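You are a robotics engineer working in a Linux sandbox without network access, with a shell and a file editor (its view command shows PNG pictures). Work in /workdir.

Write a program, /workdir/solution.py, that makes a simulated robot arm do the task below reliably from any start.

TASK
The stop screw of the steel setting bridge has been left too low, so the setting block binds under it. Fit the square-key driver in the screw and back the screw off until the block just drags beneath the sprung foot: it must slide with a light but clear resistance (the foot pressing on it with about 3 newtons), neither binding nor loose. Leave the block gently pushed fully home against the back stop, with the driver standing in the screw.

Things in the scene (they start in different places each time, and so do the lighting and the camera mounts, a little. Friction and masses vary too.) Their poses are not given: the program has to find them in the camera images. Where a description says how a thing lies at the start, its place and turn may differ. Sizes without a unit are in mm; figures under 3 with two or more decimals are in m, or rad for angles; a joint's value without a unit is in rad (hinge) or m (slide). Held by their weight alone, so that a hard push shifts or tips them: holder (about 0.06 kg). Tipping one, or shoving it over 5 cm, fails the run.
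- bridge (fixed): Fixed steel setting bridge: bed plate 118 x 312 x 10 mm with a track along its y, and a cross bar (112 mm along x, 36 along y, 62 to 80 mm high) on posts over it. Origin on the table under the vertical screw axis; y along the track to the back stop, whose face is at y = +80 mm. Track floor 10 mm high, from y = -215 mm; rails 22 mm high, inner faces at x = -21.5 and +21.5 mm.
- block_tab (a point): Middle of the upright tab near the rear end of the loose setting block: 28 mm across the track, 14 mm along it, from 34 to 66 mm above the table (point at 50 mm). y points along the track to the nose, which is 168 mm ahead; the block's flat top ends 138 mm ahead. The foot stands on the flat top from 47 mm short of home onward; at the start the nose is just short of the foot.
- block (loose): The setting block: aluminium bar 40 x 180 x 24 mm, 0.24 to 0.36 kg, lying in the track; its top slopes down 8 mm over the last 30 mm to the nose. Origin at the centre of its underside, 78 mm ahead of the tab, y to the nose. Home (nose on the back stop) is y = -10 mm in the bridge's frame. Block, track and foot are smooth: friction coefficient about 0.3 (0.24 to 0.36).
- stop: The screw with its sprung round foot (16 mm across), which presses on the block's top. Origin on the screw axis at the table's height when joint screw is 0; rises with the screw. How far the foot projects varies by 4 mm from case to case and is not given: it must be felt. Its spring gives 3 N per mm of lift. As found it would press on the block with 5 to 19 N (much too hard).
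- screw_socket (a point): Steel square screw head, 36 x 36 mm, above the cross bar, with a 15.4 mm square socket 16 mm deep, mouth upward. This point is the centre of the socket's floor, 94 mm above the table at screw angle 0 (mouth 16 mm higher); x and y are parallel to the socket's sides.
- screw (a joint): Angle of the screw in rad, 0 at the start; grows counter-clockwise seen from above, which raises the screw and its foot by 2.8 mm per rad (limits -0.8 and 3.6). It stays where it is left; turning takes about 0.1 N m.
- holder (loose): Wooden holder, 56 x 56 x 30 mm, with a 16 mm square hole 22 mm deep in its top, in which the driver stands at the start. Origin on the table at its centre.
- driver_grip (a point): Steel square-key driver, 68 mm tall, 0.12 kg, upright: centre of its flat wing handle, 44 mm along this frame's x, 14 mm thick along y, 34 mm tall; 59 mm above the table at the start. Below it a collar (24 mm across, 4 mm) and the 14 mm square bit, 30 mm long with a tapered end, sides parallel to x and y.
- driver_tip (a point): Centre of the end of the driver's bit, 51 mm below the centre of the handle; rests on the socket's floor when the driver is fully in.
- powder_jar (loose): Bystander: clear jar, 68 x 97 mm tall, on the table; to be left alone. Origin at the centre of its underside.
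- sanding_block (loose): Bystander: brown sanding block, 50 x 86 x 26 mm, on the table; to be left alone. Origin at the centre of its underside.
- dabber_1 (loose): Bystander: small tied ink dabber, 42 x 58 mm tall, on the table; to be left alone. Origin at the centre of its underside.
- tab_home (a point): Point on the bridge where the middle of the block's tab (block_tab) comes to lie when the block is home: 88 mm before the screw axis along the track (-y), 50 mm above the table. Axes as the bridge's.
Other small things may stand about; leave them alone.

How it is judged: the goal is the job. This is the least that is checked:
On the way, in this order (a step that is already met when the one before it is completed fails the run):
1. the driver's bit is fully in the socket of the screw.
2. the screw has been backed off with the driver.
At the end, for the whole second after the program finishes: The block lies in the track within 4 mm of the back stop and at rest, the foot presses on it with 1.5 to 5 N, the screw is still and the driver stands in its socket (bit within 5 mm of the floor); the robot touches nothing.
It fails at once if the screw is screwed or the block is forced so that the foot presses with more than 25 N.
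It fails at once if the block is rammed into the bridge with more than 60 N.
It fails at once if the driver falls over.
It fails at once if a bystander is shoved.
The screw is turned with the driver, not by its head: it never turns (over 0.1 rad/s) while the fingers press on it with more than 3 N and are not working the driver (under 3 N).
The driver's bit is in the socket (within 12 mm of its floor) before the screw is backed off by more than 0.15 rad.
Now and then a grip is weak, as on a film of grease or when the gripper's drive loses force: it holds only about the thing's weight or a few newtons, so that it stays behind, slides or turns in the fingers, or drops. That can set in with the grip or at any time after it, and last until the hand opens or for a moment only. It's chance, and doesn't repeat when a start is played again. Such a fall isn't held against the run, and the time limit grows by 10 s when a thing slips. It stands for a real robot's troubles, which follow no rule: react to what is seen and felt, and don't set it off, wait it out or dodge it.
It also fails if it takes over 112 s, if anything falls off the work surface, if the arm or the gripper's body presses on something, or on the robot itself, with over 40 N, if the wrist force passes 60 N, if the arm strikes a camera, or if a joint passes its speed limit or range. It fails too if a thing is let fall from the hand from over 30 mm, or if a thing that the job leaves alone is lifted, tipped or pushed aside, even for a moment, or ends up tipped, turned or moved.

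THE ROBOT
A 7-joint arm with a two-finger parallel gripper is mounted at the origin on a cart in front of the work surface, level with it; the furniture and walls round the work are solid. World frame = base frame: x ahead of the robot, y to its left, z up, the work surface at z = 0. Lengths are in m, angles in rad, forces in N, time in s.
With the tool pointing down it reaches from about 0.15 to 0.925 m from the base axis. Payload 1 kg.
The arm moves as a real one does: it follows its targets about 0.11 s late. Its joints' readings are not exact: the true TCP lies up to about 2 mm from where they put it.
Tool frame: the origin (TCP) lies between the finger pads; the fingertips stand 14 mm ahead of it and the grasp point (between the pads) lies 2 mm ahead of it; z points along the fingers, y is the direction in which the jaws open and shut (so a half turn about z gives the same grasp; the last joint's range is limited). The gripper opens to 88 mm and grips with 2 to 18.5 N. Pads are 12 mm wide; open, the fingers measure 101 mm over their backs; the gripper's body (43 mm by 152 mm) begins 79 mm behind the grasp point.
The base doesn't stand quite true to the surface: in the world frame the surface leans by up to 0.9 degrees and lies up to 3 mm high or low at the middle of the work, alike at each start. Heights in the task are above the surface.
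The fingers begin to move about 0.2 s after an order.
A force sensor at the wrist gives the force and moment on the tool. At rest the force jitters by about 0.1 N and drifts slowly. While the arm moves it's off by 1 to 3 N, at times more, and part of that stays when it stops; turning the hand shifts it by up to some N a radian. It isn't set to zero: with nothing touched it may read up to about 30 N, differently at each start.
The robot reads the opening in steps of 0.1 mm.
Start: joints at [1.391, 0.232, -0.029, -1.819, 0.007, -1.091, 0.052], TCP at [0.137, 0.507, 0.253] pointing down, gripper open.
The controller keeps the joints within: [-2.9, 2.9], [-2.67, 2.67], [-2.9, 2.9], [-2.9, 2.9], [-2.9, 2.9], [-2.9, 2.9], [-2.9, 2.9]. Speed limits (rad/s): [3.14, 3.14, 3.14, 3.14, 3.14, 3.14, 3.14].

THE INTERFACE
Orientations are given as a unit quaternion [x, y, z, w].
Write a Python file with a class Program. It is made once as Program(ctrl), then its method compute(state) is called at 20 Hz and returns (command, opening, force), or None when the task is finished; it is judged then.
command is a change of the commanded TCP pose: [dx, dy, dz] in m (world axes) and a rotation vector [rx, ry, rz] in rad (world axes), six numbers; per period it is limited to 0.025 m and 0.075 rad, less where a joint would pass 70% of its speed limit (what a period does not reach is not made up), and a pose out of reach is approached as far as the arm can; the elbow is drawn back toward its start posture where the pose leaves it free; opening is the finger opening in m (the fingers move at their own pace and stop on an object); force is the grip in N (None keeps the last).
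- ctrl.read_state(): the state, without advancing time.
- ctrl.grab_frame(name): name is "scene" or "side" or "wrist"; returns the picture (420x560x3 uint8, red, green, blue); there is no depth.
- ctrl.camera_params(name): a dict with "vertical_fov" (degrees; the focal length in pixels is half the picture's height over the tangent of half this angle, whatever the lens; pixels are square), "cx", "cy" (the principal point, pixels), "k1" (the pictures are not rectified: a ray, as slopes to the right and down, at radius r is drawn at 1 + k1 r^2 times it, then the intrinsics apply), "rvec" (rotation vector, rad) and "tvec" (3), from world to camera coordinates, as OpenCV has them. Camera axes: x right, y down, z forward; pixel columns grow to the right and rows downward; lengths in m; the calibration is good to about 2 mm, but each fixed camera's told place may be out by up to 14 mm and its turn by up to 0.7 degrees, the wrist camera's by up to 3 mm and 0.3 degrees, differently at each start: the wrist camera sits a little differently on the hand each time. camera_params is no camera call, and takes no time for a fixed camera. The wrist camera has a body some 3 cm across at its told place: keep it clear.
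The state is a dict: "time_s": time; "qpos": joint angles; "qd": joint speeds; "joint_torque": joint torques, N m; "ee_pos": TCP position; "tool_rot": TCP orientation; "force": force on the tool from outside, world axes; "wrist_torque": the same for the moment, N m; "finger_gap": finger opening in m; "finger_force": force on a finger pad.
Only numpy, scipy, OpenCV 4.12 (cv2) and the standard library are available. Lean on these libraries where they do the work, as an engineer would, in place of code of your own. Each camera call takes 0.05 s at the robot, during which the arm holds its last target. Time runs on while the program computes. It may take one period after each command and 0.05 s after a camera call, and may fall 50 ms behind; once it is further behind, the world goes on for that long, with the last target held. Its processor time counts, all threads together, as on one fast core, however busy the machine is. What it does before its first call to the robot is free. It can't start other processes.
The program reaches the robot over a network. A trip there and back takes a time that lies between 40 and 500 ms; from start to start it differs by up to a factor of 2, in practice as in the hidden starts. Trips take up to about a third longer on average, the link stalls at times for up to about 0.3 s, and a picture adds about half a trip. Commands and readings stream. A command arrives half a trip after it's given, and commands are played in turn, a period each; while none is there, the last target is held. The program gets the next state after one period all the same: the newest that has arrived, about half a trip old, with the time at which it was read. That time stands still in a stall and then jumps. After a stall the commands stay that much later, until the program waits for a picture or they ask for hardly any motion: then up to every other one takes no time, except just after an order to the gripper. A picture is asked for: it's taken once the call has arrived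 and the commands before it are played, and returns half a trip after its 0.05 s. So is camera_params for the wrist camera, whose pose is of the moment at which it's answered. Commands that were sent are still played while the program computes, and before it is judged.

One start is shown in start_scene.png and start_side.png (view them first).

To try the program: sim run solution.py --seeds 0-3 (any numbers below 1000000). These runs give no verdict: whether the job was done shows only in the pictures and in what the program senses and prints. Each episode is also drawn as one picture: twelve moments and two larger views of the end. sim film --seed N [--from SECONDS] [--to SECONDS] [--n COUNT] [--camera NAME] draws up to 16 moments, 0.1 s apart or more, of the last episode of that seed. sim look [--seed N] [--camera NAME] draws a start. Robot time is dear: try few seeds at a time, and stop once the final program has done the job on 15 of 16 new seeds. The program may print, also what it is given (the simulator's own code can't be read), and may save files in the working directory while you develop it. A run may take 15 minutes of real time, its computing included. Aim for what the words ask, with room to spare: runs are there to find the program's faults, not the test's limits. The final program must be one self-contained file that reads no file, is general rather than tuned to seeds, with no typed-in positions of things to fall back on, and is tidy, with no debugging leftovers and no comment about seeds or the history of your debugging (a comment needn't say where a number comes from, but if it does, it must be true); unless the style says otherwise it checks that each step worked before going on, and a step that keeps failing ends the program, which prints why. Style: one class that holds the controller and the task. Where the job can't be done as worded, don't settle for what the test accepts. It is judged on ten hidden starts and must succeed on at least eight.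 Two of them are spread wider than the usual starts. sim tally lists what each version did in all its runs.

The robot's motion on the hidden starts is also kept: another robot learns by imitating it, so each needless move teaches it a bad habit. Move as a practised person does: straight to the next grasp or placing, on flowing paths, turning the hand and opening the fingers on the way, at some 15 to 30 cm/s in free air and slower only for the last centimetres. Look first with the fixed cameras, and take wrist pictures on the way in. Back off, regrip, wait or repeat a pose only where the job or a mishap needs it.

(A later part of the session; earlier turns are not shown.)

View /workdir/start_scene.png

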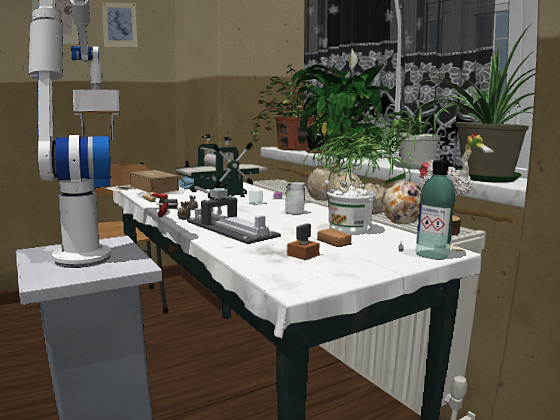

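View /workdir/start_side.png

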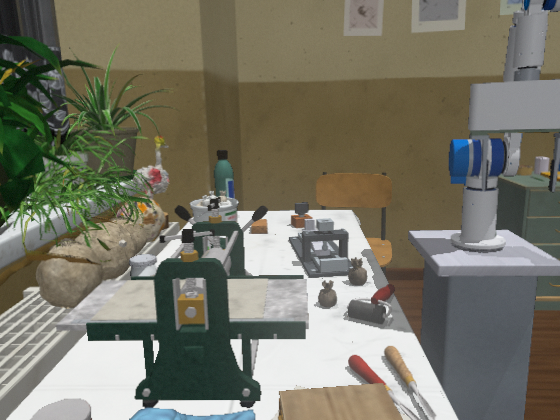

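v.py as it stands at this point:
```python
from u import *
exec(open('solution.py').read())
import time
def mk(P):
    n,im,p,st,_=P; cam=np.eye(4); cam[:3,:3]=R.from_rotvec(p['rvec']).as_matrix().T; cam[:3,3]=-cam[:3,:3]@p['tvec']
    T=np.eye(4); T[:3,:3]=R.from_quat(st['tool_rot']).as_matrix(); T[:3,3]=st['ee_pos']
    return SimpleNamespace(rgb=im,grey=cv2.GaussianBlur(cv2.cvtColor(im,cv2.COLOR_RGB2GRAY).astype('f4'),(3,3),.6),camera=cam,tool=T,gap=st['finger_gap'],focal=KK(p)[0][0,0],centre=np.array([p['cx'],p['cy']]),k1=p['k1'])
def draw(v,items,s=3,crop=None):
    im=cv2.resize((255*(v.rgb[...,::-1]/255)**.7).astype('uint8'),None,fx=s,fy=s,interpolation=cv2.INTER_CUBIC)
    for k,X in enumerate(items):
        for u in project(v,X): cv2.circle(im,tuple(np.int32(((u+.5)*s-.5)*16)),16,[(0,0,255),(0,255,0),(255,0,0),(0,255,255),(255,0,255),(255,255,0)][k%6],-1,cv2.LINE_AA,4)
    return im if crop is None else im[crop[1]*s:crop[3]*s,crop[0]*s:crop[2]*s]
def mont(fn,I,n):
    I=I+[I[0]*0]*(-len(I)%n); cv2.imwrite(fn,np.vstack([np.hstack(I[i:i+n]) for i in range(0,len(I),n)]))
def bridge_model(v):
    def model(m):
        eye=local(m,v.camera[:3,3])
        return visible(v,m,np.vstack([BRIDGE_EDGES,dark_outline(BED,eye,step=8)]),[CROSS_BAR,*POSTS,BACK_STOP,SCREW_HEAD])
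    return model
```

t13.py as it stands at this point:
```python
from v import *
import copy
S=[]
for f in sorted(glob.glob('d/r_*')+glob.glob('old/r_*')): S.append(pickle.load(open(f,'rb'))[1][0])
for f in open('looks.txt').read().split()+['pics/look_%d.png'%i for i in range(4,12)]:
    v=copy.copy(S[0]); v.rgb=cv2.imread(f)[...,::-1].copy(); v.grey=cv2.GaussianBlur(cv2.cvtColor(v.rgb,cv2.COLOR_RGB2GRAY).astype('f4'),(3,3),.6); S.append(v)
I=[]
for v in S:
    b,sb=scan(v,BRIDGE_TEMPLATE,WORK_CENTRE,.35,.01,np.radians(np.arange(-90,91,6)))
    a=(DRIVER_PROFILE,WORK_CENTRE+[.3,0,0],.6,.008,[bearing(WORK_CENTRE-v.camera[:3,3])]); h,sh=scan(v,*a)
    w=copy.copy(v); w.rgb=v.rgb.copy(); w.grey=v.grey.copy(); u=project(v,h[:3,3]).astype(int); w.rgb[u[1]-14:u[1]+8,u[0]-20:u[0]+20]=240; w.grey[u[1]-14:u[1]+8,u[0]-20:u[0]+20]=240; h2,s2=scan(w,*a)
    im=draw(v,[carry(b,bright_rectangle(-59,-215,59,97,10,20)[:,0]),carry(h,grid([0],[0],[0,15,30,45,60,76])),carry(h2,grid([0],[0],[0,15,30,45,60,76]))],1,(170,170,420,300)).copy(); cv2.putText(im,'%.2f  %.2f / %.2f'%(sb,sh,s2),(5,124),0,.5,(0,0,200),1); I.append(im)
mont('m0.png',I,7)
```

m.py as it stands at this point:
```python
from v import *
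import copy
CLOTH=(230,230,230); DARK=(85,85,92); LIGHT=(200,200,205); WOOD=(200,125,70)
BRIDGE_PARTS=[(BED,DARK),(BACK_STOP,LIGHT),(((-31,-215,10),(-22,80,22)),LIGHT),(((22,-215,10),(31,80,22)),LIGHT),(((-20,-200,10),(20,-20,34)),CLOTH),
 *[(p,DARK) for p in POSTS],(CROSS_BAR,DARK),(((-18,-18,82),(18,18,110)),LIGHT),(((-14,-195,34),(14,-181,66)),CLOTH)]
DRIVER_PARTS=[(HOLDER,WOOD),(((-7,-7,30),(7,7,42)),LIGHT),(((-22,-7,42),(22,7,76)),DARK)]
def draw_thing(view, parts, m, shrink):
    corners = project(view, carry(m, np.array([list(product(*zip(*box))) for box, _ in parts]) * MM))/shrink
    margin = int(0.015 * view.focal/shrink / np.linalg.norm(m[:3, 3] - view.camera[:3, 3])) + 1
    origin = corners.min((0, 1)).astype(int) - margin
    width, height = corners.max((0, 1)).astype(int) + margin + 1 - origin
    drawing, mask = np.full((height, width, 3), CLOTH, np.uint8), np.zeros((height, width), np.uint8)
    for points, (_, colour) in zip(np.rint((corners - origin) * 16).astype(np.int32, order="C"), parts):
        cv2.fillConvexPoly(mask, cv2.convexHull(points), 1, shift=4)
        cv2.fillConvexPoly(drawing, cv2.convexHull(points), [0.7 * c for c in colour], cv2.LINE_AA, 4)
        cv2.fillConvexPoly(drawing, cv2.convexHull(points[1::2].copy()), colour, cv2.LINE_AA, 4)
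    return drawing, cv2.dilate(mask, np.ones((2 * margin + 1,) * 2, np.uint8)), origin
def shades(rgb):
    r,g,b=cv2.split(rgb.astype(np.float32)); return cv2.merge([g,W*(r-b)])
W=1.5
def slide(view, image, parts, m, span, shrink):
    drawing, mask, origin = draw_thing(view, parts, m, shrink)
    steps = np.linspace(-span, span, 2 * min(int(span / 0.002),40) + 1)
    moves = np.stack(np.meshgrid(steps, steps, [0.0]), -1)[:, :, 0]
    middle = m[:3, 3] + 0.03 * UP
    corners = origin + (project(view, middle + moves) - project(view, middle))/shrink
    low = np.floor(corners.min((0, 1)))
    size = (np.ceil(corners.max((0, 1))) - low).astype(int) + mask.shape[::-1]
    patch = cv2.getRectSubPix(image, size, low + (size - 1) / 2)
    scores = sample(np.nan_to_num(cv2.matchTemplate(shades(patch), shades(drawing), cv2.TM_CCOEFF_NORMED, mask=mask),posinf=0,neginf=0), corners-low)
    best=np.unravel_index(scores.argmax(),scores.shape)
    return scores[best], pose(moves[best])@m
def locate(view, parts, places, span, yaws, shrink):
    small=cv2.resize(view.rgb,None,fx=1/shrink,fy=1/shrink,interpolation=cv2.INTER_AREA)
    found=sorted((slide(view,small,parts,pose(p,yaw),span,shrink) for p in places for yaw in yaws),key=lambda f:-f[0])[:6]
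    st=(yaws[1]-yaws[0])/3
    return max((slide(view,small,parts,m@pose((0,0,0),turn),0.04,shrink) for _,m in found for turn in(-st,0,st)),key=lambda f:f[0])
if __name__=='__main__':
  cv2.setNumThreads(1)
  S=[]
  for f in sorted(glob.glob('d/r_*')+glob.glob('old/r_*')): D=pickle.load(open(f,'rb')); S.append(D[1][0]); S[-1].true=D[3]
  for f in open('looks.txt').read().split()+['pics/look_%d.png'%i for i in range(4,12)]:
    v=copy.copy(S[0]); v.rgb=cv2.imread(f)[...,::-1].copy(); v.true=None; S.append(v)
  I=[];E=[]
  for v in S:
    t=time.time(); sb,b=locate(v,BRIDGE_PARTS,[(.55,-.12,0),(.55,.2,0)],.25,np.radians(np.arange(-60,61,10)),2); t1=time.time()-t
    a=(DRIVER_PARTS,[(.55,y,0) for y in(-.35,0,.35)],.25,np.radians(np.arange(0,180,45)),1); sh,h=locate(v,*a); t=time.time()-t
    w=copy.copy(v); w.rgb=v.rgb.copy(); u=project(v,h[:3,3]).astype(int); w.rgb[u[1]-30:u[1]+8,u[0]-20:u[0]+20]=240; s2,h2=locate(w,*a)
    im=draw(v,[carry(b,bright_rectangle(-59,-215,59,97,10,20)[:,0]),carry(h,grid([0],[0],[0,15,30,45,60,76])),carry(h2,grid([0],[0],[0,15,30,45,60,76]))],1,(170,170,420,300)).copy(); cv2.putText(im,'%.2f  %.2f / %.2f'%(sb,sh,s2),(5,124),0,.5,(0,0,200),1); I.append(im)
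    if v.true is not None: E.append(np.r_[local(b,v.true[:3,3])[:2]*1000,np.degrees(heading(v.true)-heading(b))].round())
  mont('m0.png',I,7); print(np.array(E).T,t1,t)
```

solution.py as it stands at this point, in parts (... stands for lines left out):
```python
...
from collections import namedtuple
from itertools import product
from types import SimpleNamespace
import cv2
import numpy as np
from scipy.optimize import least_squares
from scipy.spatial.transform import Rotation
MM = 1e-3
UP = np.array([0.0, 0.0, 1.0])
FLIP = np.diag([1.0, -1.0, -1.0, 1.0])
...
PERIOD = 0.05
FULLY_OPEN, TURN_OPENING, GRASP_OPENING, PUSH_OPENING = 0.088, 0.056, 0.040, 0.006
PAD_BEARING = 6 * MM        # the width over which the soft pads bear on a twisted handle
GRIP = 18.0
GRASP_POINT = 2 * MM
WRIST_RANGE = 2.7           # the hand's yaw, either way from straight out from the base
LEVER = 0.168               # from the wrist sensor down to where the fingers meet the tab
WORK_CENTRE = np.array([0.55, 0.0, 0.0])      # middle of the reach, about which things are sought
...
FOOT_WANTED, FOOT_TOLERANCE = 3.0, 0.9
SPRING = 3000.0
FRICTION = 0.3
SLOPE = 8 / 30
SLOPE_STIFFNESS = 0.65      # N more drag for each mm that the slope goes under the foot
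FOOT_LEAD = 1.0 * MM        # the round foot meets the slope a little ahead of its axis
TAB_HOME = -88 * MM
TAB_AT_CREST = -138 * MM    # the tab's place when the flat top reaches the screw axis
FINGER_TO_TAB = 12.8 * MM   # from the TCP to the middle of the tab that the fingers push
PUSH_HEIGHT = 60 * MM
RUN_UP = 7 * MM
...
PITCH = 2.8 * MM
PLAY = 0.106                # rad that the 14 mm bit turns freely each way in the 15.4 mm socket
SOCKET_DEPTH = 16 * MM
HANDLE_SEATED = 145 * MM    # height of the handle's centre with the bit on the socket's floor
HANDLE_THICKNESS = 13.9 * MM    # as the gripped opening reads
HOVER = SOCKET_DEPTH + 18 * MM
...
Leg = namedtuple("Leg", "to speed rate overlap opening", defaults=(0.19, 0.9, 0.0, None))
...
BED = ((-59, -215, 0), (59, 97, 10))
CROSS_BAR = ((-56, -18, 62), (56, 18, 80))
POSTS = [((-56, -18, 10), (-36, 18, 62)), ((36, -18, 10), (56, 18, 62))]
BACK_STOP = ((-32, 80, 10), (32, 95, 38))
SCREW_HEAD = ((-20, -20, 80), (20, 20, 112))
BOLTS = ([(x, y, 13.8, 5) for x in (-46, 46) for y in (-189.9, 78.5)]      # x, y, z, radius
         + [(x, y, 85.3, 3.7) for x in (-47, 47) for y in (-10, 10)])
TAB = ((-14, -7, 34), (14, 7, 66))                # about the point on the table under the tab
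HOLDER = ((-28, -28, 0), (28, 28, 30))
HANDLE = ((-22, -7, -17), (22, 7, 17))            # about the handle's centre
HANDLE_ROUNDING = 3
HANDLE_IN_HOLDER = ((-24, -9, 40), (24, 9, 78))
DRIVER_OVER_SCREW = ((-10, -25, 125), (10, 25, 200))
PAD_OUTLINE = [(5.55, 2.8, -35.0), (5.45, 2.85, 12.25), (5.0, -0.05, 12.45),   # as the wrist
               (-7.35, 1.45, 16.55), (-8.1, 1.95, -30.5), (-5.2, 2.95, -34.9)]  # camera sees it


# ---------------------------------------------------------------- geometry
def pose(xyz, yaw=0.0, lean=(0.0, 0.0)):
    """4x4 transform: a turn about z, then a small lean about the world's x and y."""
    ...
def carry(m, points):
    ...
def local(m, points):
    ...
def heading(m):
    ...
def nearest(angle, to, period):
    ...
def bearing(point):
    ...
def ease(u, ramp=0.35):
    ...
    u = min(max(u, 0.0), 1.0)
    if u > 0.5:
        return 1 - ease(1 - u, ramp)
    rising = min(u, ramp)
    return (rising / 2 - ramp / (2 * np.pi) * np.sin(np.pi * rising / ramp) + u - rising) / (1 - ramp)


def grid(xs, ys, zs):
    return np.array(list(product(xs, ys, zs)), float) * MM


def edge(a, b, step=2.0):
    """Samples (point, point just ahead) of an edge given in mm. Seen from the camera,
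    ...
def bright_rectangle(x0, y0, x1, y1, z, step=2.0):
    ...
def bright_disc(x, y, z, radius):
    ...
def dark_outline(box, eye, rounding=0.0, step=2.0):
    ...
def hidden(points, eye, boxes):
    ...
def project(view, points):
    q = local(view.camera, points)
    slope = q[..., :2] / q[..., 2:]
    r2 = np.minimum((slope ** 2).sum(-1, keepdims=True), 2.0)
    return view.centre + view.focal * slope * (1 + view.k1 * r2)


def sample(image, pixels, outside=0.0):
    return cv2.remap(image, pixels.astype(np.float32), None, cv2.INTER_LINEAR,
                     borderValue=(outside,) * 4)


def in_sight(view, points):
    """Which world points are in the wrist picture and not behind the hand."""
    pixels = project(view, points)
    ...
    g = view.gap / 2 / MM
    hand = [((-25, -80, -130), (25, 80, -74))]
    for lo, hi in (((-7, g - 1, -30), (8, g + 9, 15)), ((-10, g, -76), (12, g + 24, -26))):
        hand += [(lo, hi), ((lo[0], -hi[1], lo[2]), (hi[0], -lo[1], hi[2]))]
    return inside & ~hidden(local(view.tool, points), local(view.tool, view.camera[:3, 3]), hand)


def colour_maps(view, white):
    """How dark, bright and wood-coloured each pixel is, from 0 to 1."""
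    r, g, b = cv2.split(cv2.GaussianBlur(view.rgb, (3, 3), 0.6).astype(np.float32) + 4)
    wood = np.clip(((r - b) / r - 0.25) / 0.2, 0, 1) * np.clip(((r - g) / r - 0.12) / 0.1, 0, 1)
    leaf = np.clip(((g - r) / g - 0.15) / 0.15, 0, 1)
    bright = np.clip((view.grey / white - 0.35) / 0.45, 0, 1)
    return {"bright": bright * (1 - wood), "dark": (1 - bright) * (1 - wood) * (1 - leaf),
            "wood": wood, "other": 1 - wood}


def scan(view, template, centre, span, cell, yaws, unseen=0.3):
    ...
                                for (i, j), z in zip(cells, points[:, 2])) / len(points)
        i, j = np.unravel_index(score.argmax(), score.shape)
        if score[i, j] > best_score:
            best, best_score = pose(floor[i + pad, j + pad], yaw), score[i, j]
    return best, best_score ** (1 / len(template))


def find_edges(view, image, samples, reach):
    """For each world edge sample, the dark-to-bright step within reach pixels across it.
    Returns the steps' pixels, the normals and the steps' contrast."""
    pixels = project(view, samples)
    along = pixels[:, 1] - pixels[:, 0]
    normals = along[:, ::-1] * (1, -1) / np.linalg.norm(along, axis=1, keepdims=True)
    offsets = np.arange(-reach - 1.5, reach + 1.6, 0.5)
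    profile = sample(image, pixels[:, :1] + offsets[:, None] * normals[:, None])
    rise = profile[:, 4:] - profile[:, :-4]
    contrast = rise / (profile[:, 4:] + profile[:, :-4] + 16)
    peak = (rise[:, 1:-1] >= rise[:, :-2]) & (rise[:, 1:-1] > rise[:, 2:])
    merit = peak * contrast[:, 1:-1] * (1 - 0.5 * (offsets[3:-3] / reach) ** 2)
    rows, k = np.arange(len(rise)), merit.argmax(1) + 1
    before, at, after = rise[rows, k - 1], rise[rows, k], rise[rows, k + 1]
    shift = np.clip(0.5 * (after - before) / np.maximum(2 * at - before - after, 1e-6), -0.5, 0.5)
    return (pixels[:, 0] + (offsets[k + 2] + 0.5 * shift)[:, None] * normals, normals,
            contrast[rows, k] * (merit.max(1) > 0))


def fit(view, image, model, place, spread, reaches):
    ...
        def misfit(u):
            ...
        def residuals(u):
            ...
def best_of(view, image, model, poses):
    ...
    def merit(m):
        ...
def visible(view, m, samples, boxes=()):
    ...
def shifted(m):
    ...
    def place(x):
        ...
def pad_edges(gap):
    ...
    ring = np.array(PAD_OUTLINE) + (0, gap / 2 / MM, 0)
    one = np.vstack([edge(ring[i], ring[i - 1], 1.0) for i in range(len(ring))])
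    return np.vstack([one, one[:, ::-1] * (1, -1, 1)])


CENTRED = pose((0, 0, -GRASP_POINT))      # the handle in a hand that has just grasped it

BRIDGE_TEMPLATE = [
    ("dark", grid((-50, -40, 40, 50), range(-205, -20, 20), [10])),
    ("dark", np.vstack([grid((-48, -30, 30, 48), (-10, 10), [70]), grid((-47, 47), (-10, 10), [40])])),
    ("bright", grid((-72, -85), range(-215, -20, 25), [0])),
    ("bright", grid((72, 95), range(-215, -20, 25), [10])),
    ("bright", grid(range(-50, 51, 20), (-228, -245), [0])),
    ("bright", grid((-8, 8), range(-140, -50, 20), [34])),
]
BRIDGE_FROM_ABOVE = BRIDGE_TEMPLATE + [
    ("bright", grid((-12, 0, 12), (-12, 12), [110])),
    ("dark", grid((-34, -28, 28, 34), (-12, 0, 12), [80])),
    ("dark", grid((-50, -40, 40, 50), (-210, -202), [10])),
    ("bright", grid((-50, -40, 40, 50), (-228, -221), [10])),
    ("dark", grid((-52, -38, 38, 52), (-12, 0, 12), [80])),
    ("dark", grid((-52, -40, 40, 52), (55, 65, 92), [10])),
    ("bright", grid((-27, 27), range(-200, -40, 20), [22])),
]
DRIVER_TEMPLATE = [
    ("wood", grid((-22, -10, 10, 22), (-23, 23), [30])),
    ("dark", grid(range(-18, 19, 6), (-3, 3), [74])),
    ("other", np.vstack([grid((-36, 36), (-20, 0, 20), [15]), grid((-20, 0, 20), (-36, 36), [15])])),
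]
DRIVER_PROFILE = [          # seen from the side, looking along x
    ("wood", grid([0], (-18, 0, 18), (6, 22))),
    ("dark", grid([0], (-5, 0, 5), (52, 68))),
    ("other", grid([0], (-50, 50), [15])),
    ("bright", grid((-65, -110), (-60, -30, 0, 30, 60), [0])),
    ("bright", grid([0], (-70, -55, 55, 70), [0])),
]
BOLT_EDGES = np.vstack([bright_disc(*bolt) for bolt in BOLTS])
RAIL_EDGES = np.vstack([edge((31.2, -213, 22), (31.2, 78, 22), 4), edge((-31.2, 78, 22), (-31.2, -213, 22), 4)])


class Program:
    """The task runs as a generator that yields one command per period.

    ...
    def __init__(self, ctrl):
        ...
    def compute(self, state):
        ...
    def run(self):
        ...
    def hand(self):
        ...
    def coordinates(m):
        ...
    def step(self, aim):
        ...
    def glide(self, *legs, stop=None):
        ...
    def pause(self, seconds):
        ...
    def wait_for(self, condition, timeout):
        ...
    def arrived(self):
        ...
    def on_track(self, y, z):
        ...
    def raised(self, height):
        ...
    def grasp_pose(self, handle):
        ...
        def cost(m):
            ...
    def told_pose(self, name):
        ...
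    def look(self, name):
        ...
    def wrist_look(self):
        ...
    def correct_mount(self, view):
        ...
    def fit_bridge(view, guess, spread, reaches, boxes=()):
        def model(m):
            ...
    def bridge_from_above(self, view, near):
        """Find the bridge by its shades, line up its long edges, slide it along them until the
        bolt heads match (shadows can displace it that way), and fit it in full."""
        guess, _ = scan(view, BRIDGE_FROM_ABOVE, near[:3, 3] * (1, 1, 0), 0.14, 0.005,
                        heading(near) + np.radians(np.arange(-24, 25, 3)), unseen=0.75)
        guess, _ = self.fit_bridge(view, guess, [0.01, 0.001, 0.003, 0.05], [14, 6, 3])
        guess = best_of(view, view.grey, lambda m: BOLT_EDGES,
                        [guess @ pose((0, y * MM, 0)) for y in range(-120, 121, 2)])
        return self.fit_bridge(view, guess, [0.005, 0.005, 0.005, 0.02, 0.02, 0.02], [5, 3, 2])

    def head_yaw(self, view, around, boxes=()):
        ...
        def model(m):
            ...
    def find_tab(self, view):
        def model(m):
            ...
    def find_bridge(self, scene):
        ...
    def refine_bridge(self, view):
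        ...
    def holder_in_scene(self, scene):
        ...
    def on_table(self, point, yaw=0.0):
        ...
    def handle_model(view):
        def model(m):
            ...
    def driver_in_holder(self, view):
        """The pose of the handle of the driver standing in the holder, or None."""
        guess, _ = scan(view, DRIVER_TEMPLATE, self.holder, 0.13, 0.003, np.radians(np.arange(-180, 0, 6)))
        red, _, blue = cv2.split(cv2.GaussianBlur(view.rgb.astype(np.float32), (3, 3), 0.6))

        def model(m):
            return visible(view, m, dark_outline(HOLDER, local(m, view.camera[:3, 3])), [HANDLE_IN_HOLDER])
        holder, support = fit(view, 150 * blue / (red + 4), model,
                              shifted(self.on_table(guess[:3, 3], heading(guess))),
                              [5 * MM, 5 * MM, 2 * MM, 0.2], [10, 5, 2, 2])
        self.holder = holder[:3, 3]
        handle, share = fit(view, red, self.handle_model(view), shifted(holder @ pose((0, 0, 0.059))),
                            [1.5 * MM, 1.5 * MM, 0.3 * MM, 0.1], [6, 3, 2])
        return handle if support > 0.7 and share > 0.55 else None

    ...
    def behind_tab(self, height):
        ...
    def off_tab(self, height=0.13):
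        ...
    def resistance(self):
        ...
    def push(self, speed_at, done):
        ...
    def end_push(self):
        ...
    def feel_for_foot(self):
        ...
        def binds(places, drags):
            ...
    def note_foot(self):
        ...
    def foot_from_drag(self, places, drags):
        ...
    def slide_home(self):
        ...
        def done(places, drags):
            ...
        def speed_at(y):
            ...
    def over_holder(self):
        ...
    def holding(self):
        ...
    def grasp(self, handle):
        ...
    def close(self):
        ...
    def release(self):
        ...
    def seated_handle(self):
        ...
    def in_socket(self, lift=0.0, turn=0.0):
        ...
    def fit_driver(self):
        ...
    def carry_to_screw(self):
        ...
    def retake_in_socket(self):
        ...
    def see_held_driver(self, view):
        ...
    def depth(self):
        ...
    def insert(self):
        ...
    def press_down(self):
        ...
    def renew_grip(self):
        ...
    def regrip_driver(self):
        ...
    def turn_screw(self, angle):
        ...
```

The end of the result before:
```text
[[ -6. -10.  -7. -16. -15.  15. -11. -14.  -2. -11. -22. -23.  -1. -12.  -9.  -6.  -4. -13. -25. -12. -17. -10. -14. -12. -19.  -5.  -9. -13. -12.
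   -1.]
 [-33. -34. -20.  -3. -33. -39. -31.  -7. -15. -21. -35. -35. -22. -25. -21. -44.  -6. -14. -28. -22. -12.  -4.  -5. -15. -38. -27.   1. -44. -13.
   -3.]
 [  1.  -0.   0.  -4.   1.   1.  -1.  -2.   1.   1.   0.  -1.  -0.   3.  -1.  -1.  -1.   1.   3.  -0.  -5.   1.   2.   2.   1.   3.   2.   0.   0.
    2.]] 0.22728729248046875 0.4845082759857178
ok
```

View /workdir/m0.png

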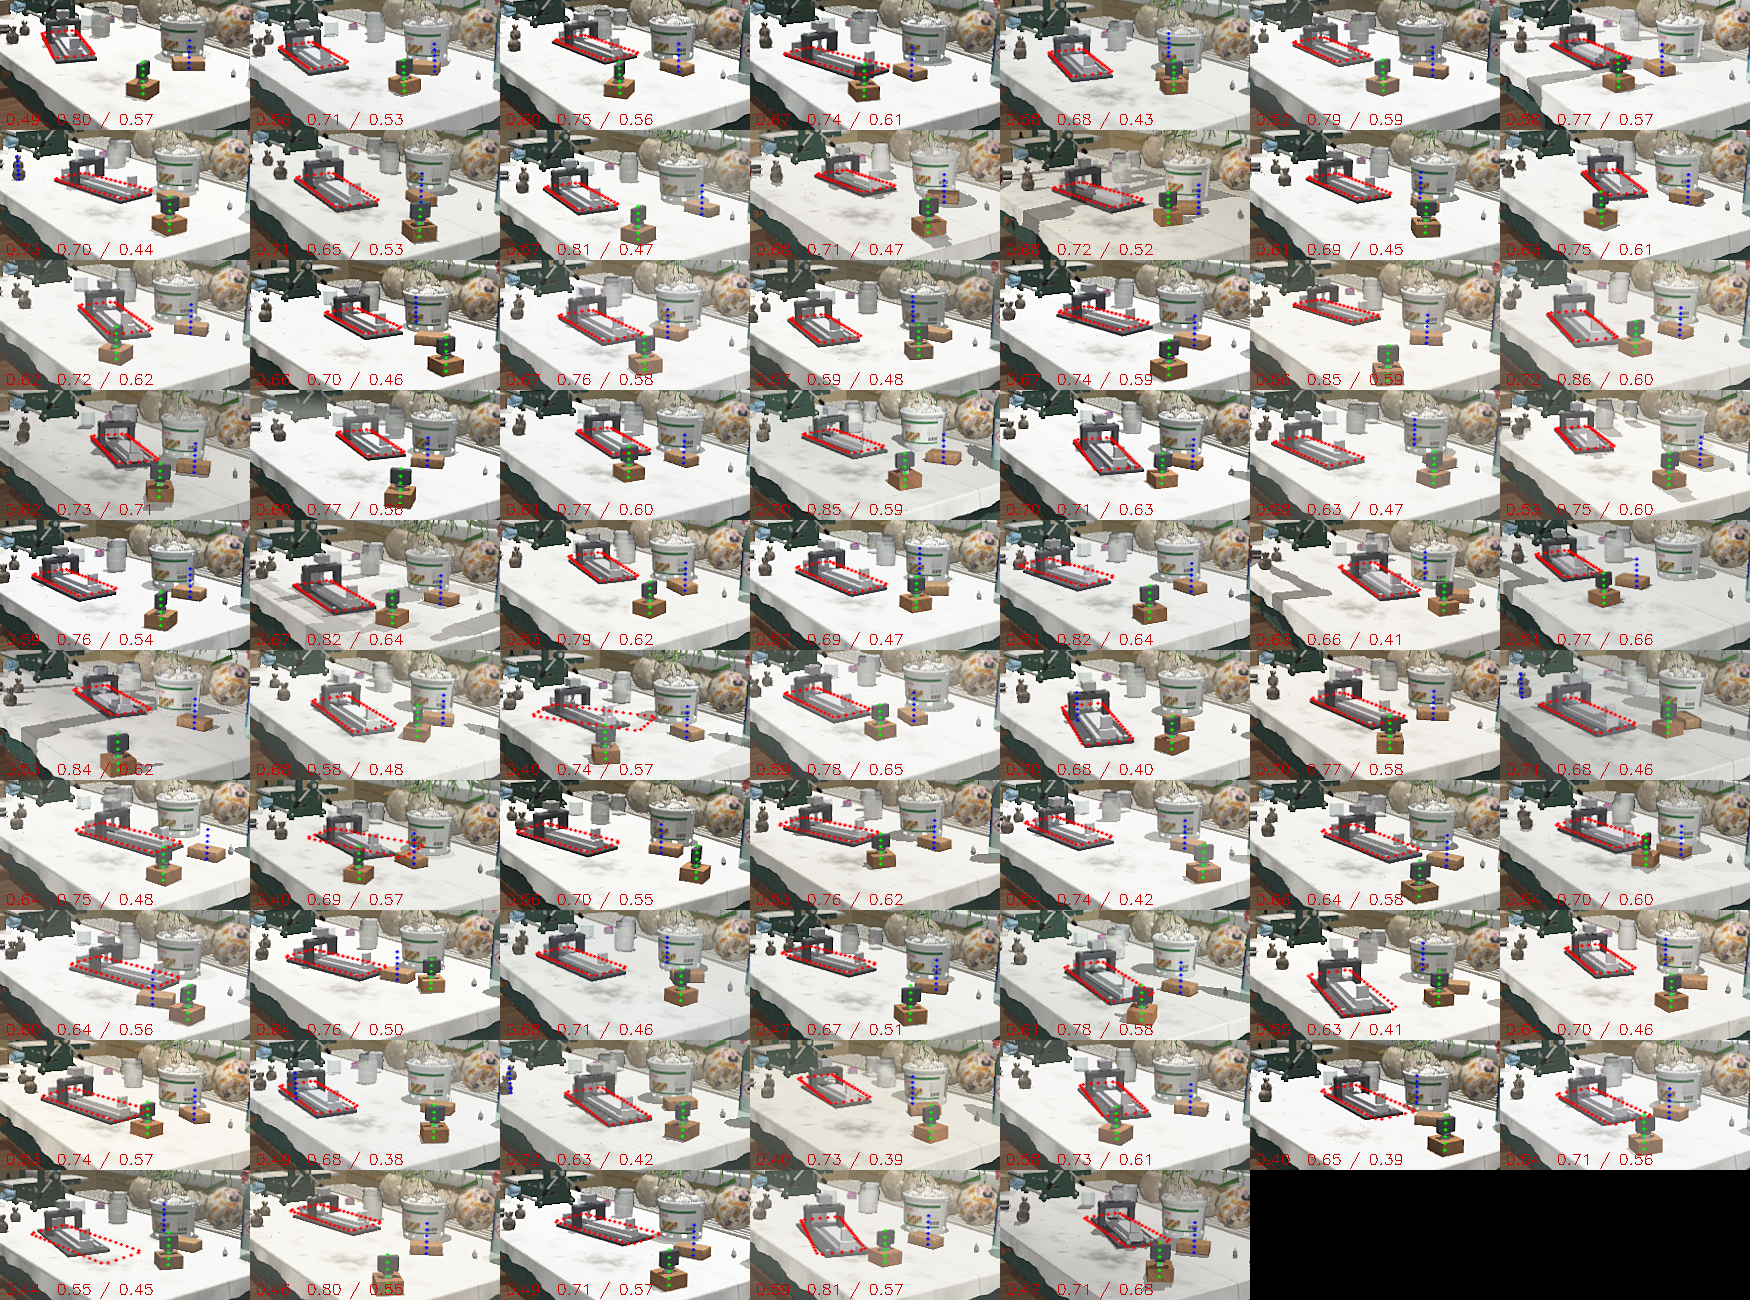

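```bash
cd /workdir; cat > m2.py <<'E'
import m
from m import *
cv2.setNumThreads(1)
S=[]
for f in sorted(glob.glob('d/r_*')+glob.glob('old/r_*')): D=pickle.load(open(f,'rb')); S.append(D[1][0]); S[-1].true=D[3]
for f in open('looks.txt').read().split()+['pics/look_%d.png'%i for i in range(4,12)]:
    v=copy.copy(S[0]); v.rgb=cv2.imread(f)[...,::-1].copy(); v.true=None; S.append(v)
if __name__=='__main__':
  I=[]
  for v in S[:6]:
    s,b=slide(v,v.rgb,BRIDGE_PARTS,v.true,.05,1); d,k,o=draw_thing(v,BRIDGE_PARTS,b,1); c=v.rgb[o[1]:o[1]+len(d),o[0]:o[0]+d.shape[1]]
    _,h=locate(v,DRIVER_PARTS,[(.55,y,0) for y in(-.35,0,.35)],.25,np.radians(np.arange(0,180,45)),1); d2,k2,o=draw_thing(v,DRIVER_PARTS,h,1); c2=v.rgb[o[1]:o[1]+len(d2),o[0]:o[0]+d2.shape[1]]
    P=lambda a,w:cv2.resize(np.pad(a,((0,80-len(a)),(0,w-a.shape[1]),(0,0))),None,fx=4,fy=4,interpolation=0)[...,::-1]
    I.append(np.hstack([P(d*k[...,None],130),P(c,130),P(d2*k2[...,None],55),P(c2,55)])); print(s)
  mont('m0.png',I[:5],1)
E
python m2.py
```

View /workdir/m0.png

```text
0.545227
0.60245955
0.63432425
0.6907414
0.653798
0.5727933
```

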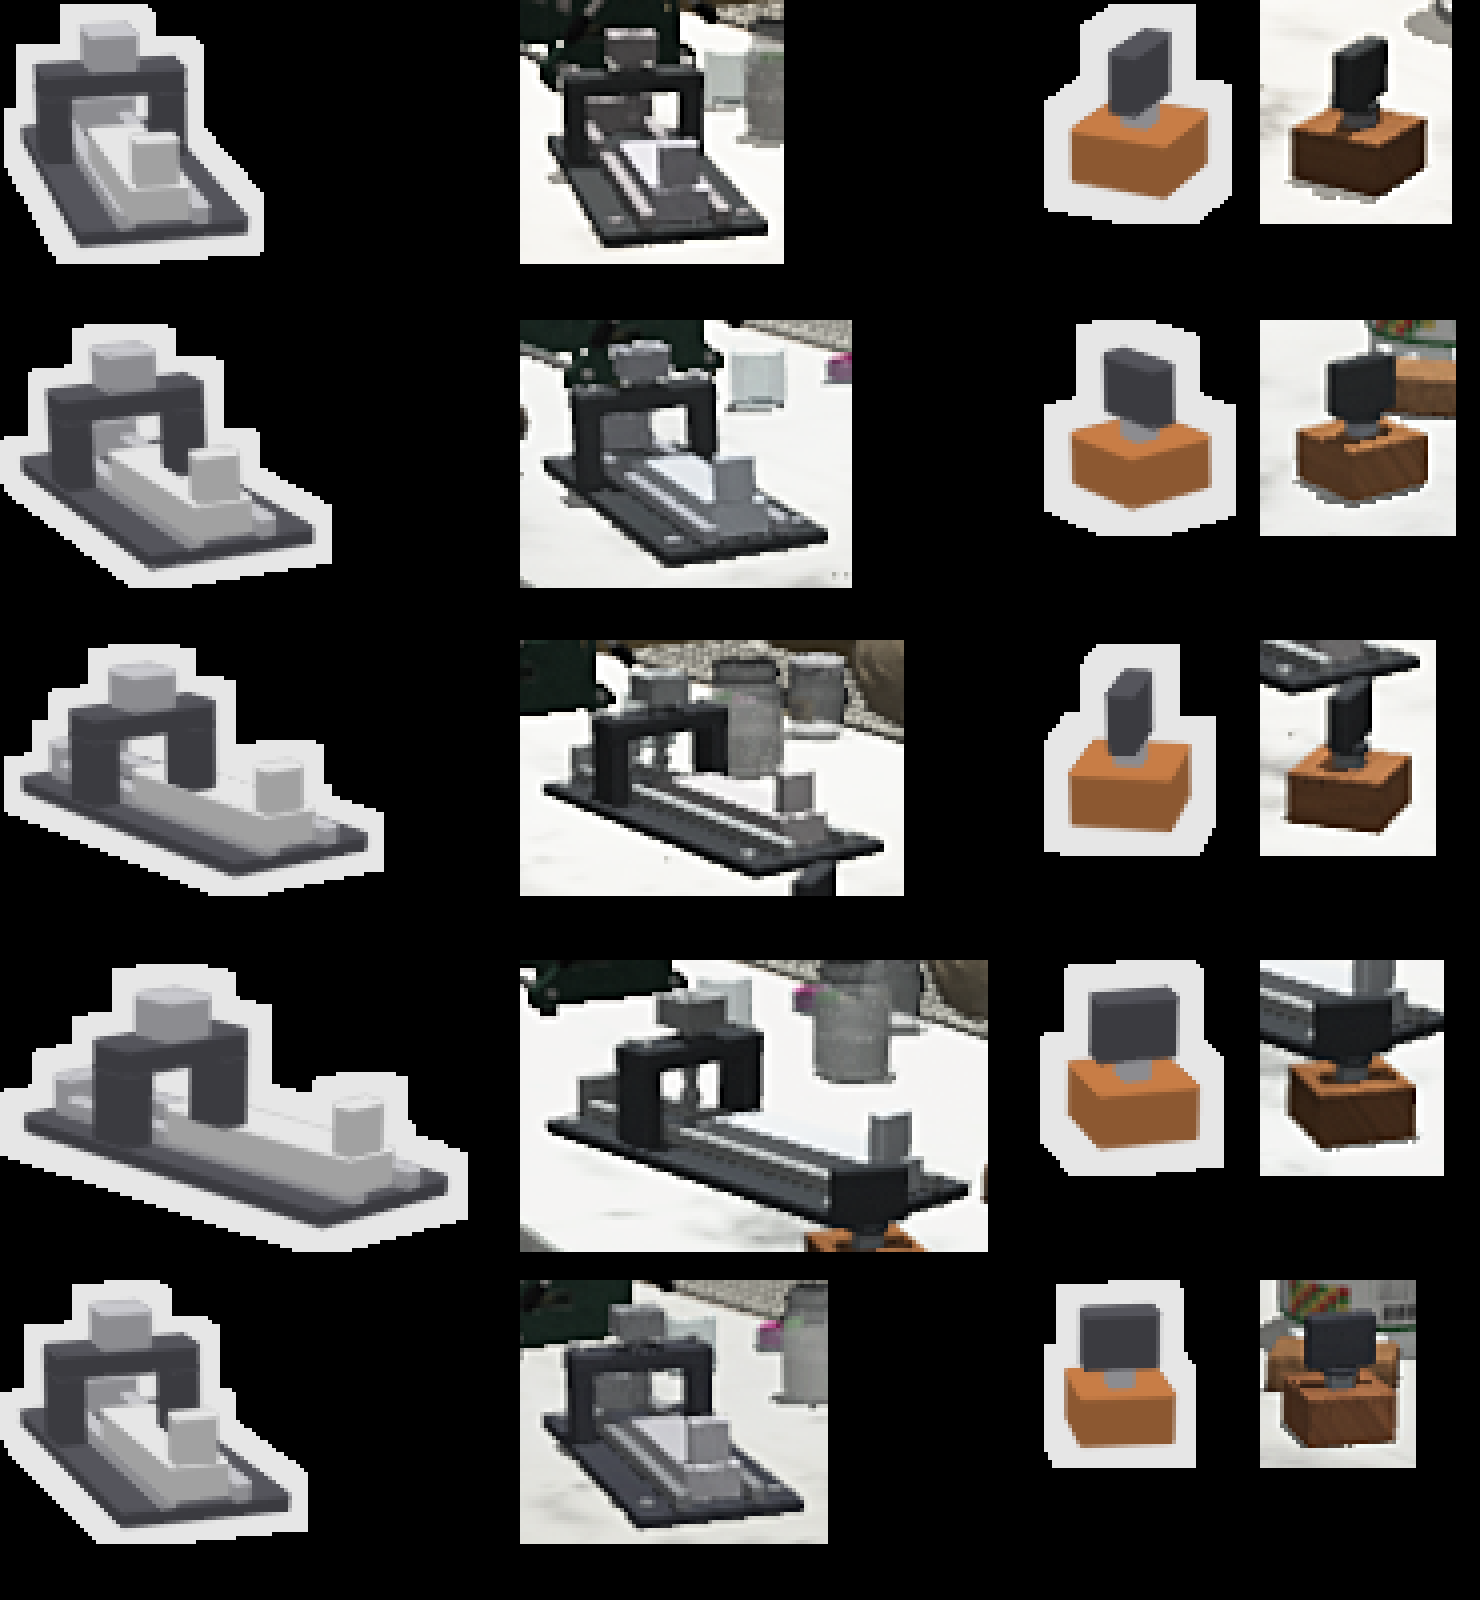

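```bash
cd /workdir; python - <<'E'
s=open('sol_v1.py').read()
a=s.index('def colour_maps'); b=s.index('def find_edges')
s=s[:a]+'''def shades(rgb):
    """Two channels to match on: brightness, and how wood-coloured a pixel is."""
    r, g, b = cv2.split(rgb.astype(np.float32))
    return cv2.merge([(r + g) / 2, WOODY * (r - b) / (r + b + 30)])


def draw_thing(view, parts, m, shrink):
    """A flat-shaded drawing of a thing at pose m on the tablecloth, for a picture shrunk by
    shrink. Returns it, the mask of the thing and the cloth round its base, and its place."""
    boxes = [np.add(parts[0][0], [(-15, -15, 0), (15, 15, 0)])] + [box for box, _ in parts]
    corners = project(view, carry(m, np.array([list(product(*zip(*box))) for box in boxes]) * MM))
    corners = (corners + 0.5) / shrink
    origin = np.floor(corners.min((0, 1))).astype(int)
    size = np.ceil(corners.max((0, 1))).astype(int) - origin
    canvas = np.full((4 * size[1], 4 * size[0], 4), (*CLOTH, 0), np.uint8)
    for points, colour in zip((4 * (corners - origin)).astype(np.int32), [None] + [c for _, c in parts]):
        side = CLOTH if colour is None else [0.45 * c for c in colour]
        cv2.fillConvexPoly(canvas, cv2.convexHull(points.copy()), (*side, 255))
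        cv2.fillConvexPoly(canvas, cv2.convexHull(points[1::2].copy()), (*(colour or CLOTH), 255))
    canvas = cv2.resize(canvas, size, interpolation=cv2.INTER_AREA)
    return canvas[..., :3], np.uint8(canvas[..., 3] > 200), origin


def slide(view, small, parts, m, span):
    """Slide a thing's drawing over the shrunk picture, as if the thing moved up to span over
    the table from pose m. Returns the best correlation and the pose for it."""
    shrink = len(view.rgb) / len(small)
    drawing, mask, origin = draw_thing(view, parts, m, shrink)
    steps = np.linspace(-span, span, 81)
    moves = np.stack(np.meshgrid(steps, steps, [0.0]), -1)[:, :, 0]
    middle = m[:3, 3] + 0.03 * UP
    places = origin + (project(view, middle + moves) - project(view, middle)) / shrink
    low = np.floor(places.min((0, 1)))
    size = (np.ceil(places.max((0, 1))) - low).astype(int) + mask.shape[::-1]
    patch = cv2.getRectSubPix(small, size, low + (size - 1) / 2)
    scores = cv2.matchTemplate(shades(patch), shades(drawing), cv2.TM_CCOEFF_NORMED, mask=mask)
    scores = sample(np.where(np.abs(scores) < 1, scores, 0), places - low)
    best = np.unravel_index(scores.argmax(), scores.shape)
    return scores[best], pose(moves[best]) @ m


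def locate(view, parts, starts, span, turn, shrink):
    """Where a thing may stand, best first, as (correlation, pose): sought within span of each
    of the starting poses, whose yaws lie turn apart."""
    small = cv2.resize(view.rgb, None, fx=1 / shrink, fy=1 / shrink, interpolation=cv2.INTER_AREA)

    def ranked(found):
        return sorted(found, key=lambda f: -f[0])
    rough = ranked(slide(view, small, parts, m, span) for m in starts)[:5]
    return ranked(slide(view, small, parts, m @ pose((0, 0, 0), k * turn / 3), span / 4)
                  for _, m in rough for k in (-1, 0, 1))


'''+s[b:]
a=s.index('BRIDGE_TEMPLATE = ['); b=s.index('BOLT_EDGES =')
s=s[:a]+s[b:]
s=s.replace('''PAD_OUTLINE = [''','''WOODY = 300
CLOTH, DARK, LIGHT, WOOD = (230, 230, 230), (85, 85, 92), (190, 190, 195), (200, 125, 70)
BRIDGE_PARTS = [            # boxes and their colours, in the order in which they are drawn
    (BED, DARK), (BACK_STOP, LIGHT), (((-31, -215, 10), (-22, 80, 22)), LIGHT),
    (((22, -215, 10), (31, 80, 22)), LIGHT), (((-20, -200, 20), (20, -20, 34)), CLOTH),
    (POSTS[0], DARK), (POSTS[1], DARK), (CROSS_BAR, DARK), (((-18, -18, 82), (18, 18, 110)), LIGHT),
    (((-14, -195, 34), (14, -181, 66)), CLOTH)]
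DRIVER_PARTS = [(HOLDER, WOOD), (((-7, -7, 30), (7, 7, 42)), LIGHT), (((-21, -6, 42), (21, 6, 76)), DARK)]
PAD_OUTLINE = [''')
s=s.replace('''def sample(image, pixels, outside=0.0):
    return cv2.remap(image, pixels.astype(np.float32), None, cv2.INTER_LINEAR,
                     borderValue=(outside,) * 4)''','''def sample(image, pixels):
    return cv2.remap(image, pixels.astype(np.float32), None, cv2.INTER_LINEAR)''')
a=s.index('def grid(xs'); b=s.index('def edge(')
s=s[:a]+s[b:]
a=s.index("        guess, _ = scan(view, BRIDGE_FROM_ABOVE"); b=s.index("        guess, _ = self.fit_bridge(view, guess, [0.01, 0.001")
s=s[:a]+'''        starts = [pose(near[:3, 3] * (1, 1, 0), heading(near) + a) for a in np.radians(range(-18, 19, 6))]
        _, guess = locate(view, BRIDGE_PARTS, starts, 0.12, np.radians(6), 4)[0]
'''+s[b:]
a=s.index("        guess, _ = scan(view, DRIVER_TEMPLATE"); b=s.index("        red, _, blue")
s=s[:a]+'''        starts = [self.on_table(self.holder, yaw) for yaw in np.radians(range(0, 180, 18))]
        _, guess = locate(view, DRIVER_PARTS, starts, 0.1, np.radians(18), 4)[0]
'''+s[b:]
open('solution.py','w').write(s)
E
cat > m3.py <<'E'
import v as VV
from v import *
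import copy,sys
cv2.setNumThreads(1)
S=[]
for f in sorted(glob.glob('d/r_*')+glob.glob('old/r_*')): D=pickle.load(open(f,'rb')); S.append(D[1][0]); S[-1].true=D[3]
for f in open('looks.txt').read().split()+['pics/look_%d.png'%i for i in range(4,12)]:
    v=copy.copy(S[0]); v.rgb=cv2.imread(f)[...,::-1].copy(); v.true=None; S.append(v)
VV.WOODY=float(sys.argv[1])
I=[];E=[];M=[]
for v in S:
    t=time.time(); sb,b=locate(v,BRIDGE_PARTS,[pose((.55,y,0),a) for y in(-.12,.2) for a in np.radians(np.arange(-60,61,10))],.25,np.radians(10),2)[0]; t1=time.time()-t
    a=(DRIVER_PARTS,[pose((.55,y,0),a) for y in(-.35,0,.35) for a in np.radians(np.arange(0,180,45))],.25,np.radians(45),1); sh,h=locate(v,*a)[0]; t=time.time()-t
    w=copy.copy(v); w.rgb=v.rgb.copy(); u=project(v,h[:3,3]).astype(int); w.rgb[u[1]-30:u[1]+8,u[0]-20:u[0]+20]=240; s2,h2=locate(w,*a)[0]; M.append((sb,sh,sh-s2))
    im=draw(v,[carry(b,bright_rectangle(-59,-215,59,97,10,20)[:,0]),carry(h,np.outer(np.arange(6)*.015,UP)),carry(h2,np.outer(np.arange(6)*.015,UP))],1,(170,170,420,300)).copy(); cv2.putText(im,'%.2f  %.2f / %.2f'%(sb,sh,s2),(5,124),0,.5,(0,0,200),1); I.append(im)
    if v.true is not None: E.append(np.r_[local(b,v.true[:3,3])[:2]*1000,np.degrees(heading(v.true)-heading(b))].round())
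mont('m0_%s.png'%sys.argv[1],I,7); print(sys.argv[1],np.mean(E,0),np.abs(E).max(0),t1,t); print(np.sort(M,0)[:6].T,np.mean(M,0))
E
for w in 150 300 500; do OMP_NUM_THREADS=1 python m3.py $w & done; wait
```

View /workdir/m0_300.png

```text
150 [ -4.     -10.0667   0.4667] [21. 46.  5.] 0.24744319915771484 0.5245718955993652
[[0.4389 0.4496 0.4541 0.5076 0.5122 0.5413]
 [0.6989 0.7233 0.7694 0.7802 0.7803 0.7899]
 [0.0734 0.0796 0.0803 0.0893 0.0901 0.092 ]] [0.7015 0.8767 0.2273]
500 [ -4.1333 -10.2333   0.4667] [21. 46.  5.] 0.23415780067443848 0.5100784301757812
[[0.4205 0.4369 0.5052 0.508  0.5393 0.5499]
 [0.7623 0.7661 0.7733 0.7736 0.78   0.8027]
 [0.0706 0.0927 0.1049 0.1183 0.1219 0.1253]] [0.6955 0.8843 0.2534]
300 [ -3.9    -10.1      0.3667] [21. 46.  5.] 0.23964142799377441 0.5199575424194336
[[0.4383 0.4402 0.4533 0.5069 0.5109 0.5407]
 [0.735  0.7453 0.766  0.7672 0.7899 0.7935]
 [0.0723 0.0726 0.1114 0.1126 0.1155 0.1527]] [0.6997 0.8784 0.2577]
```

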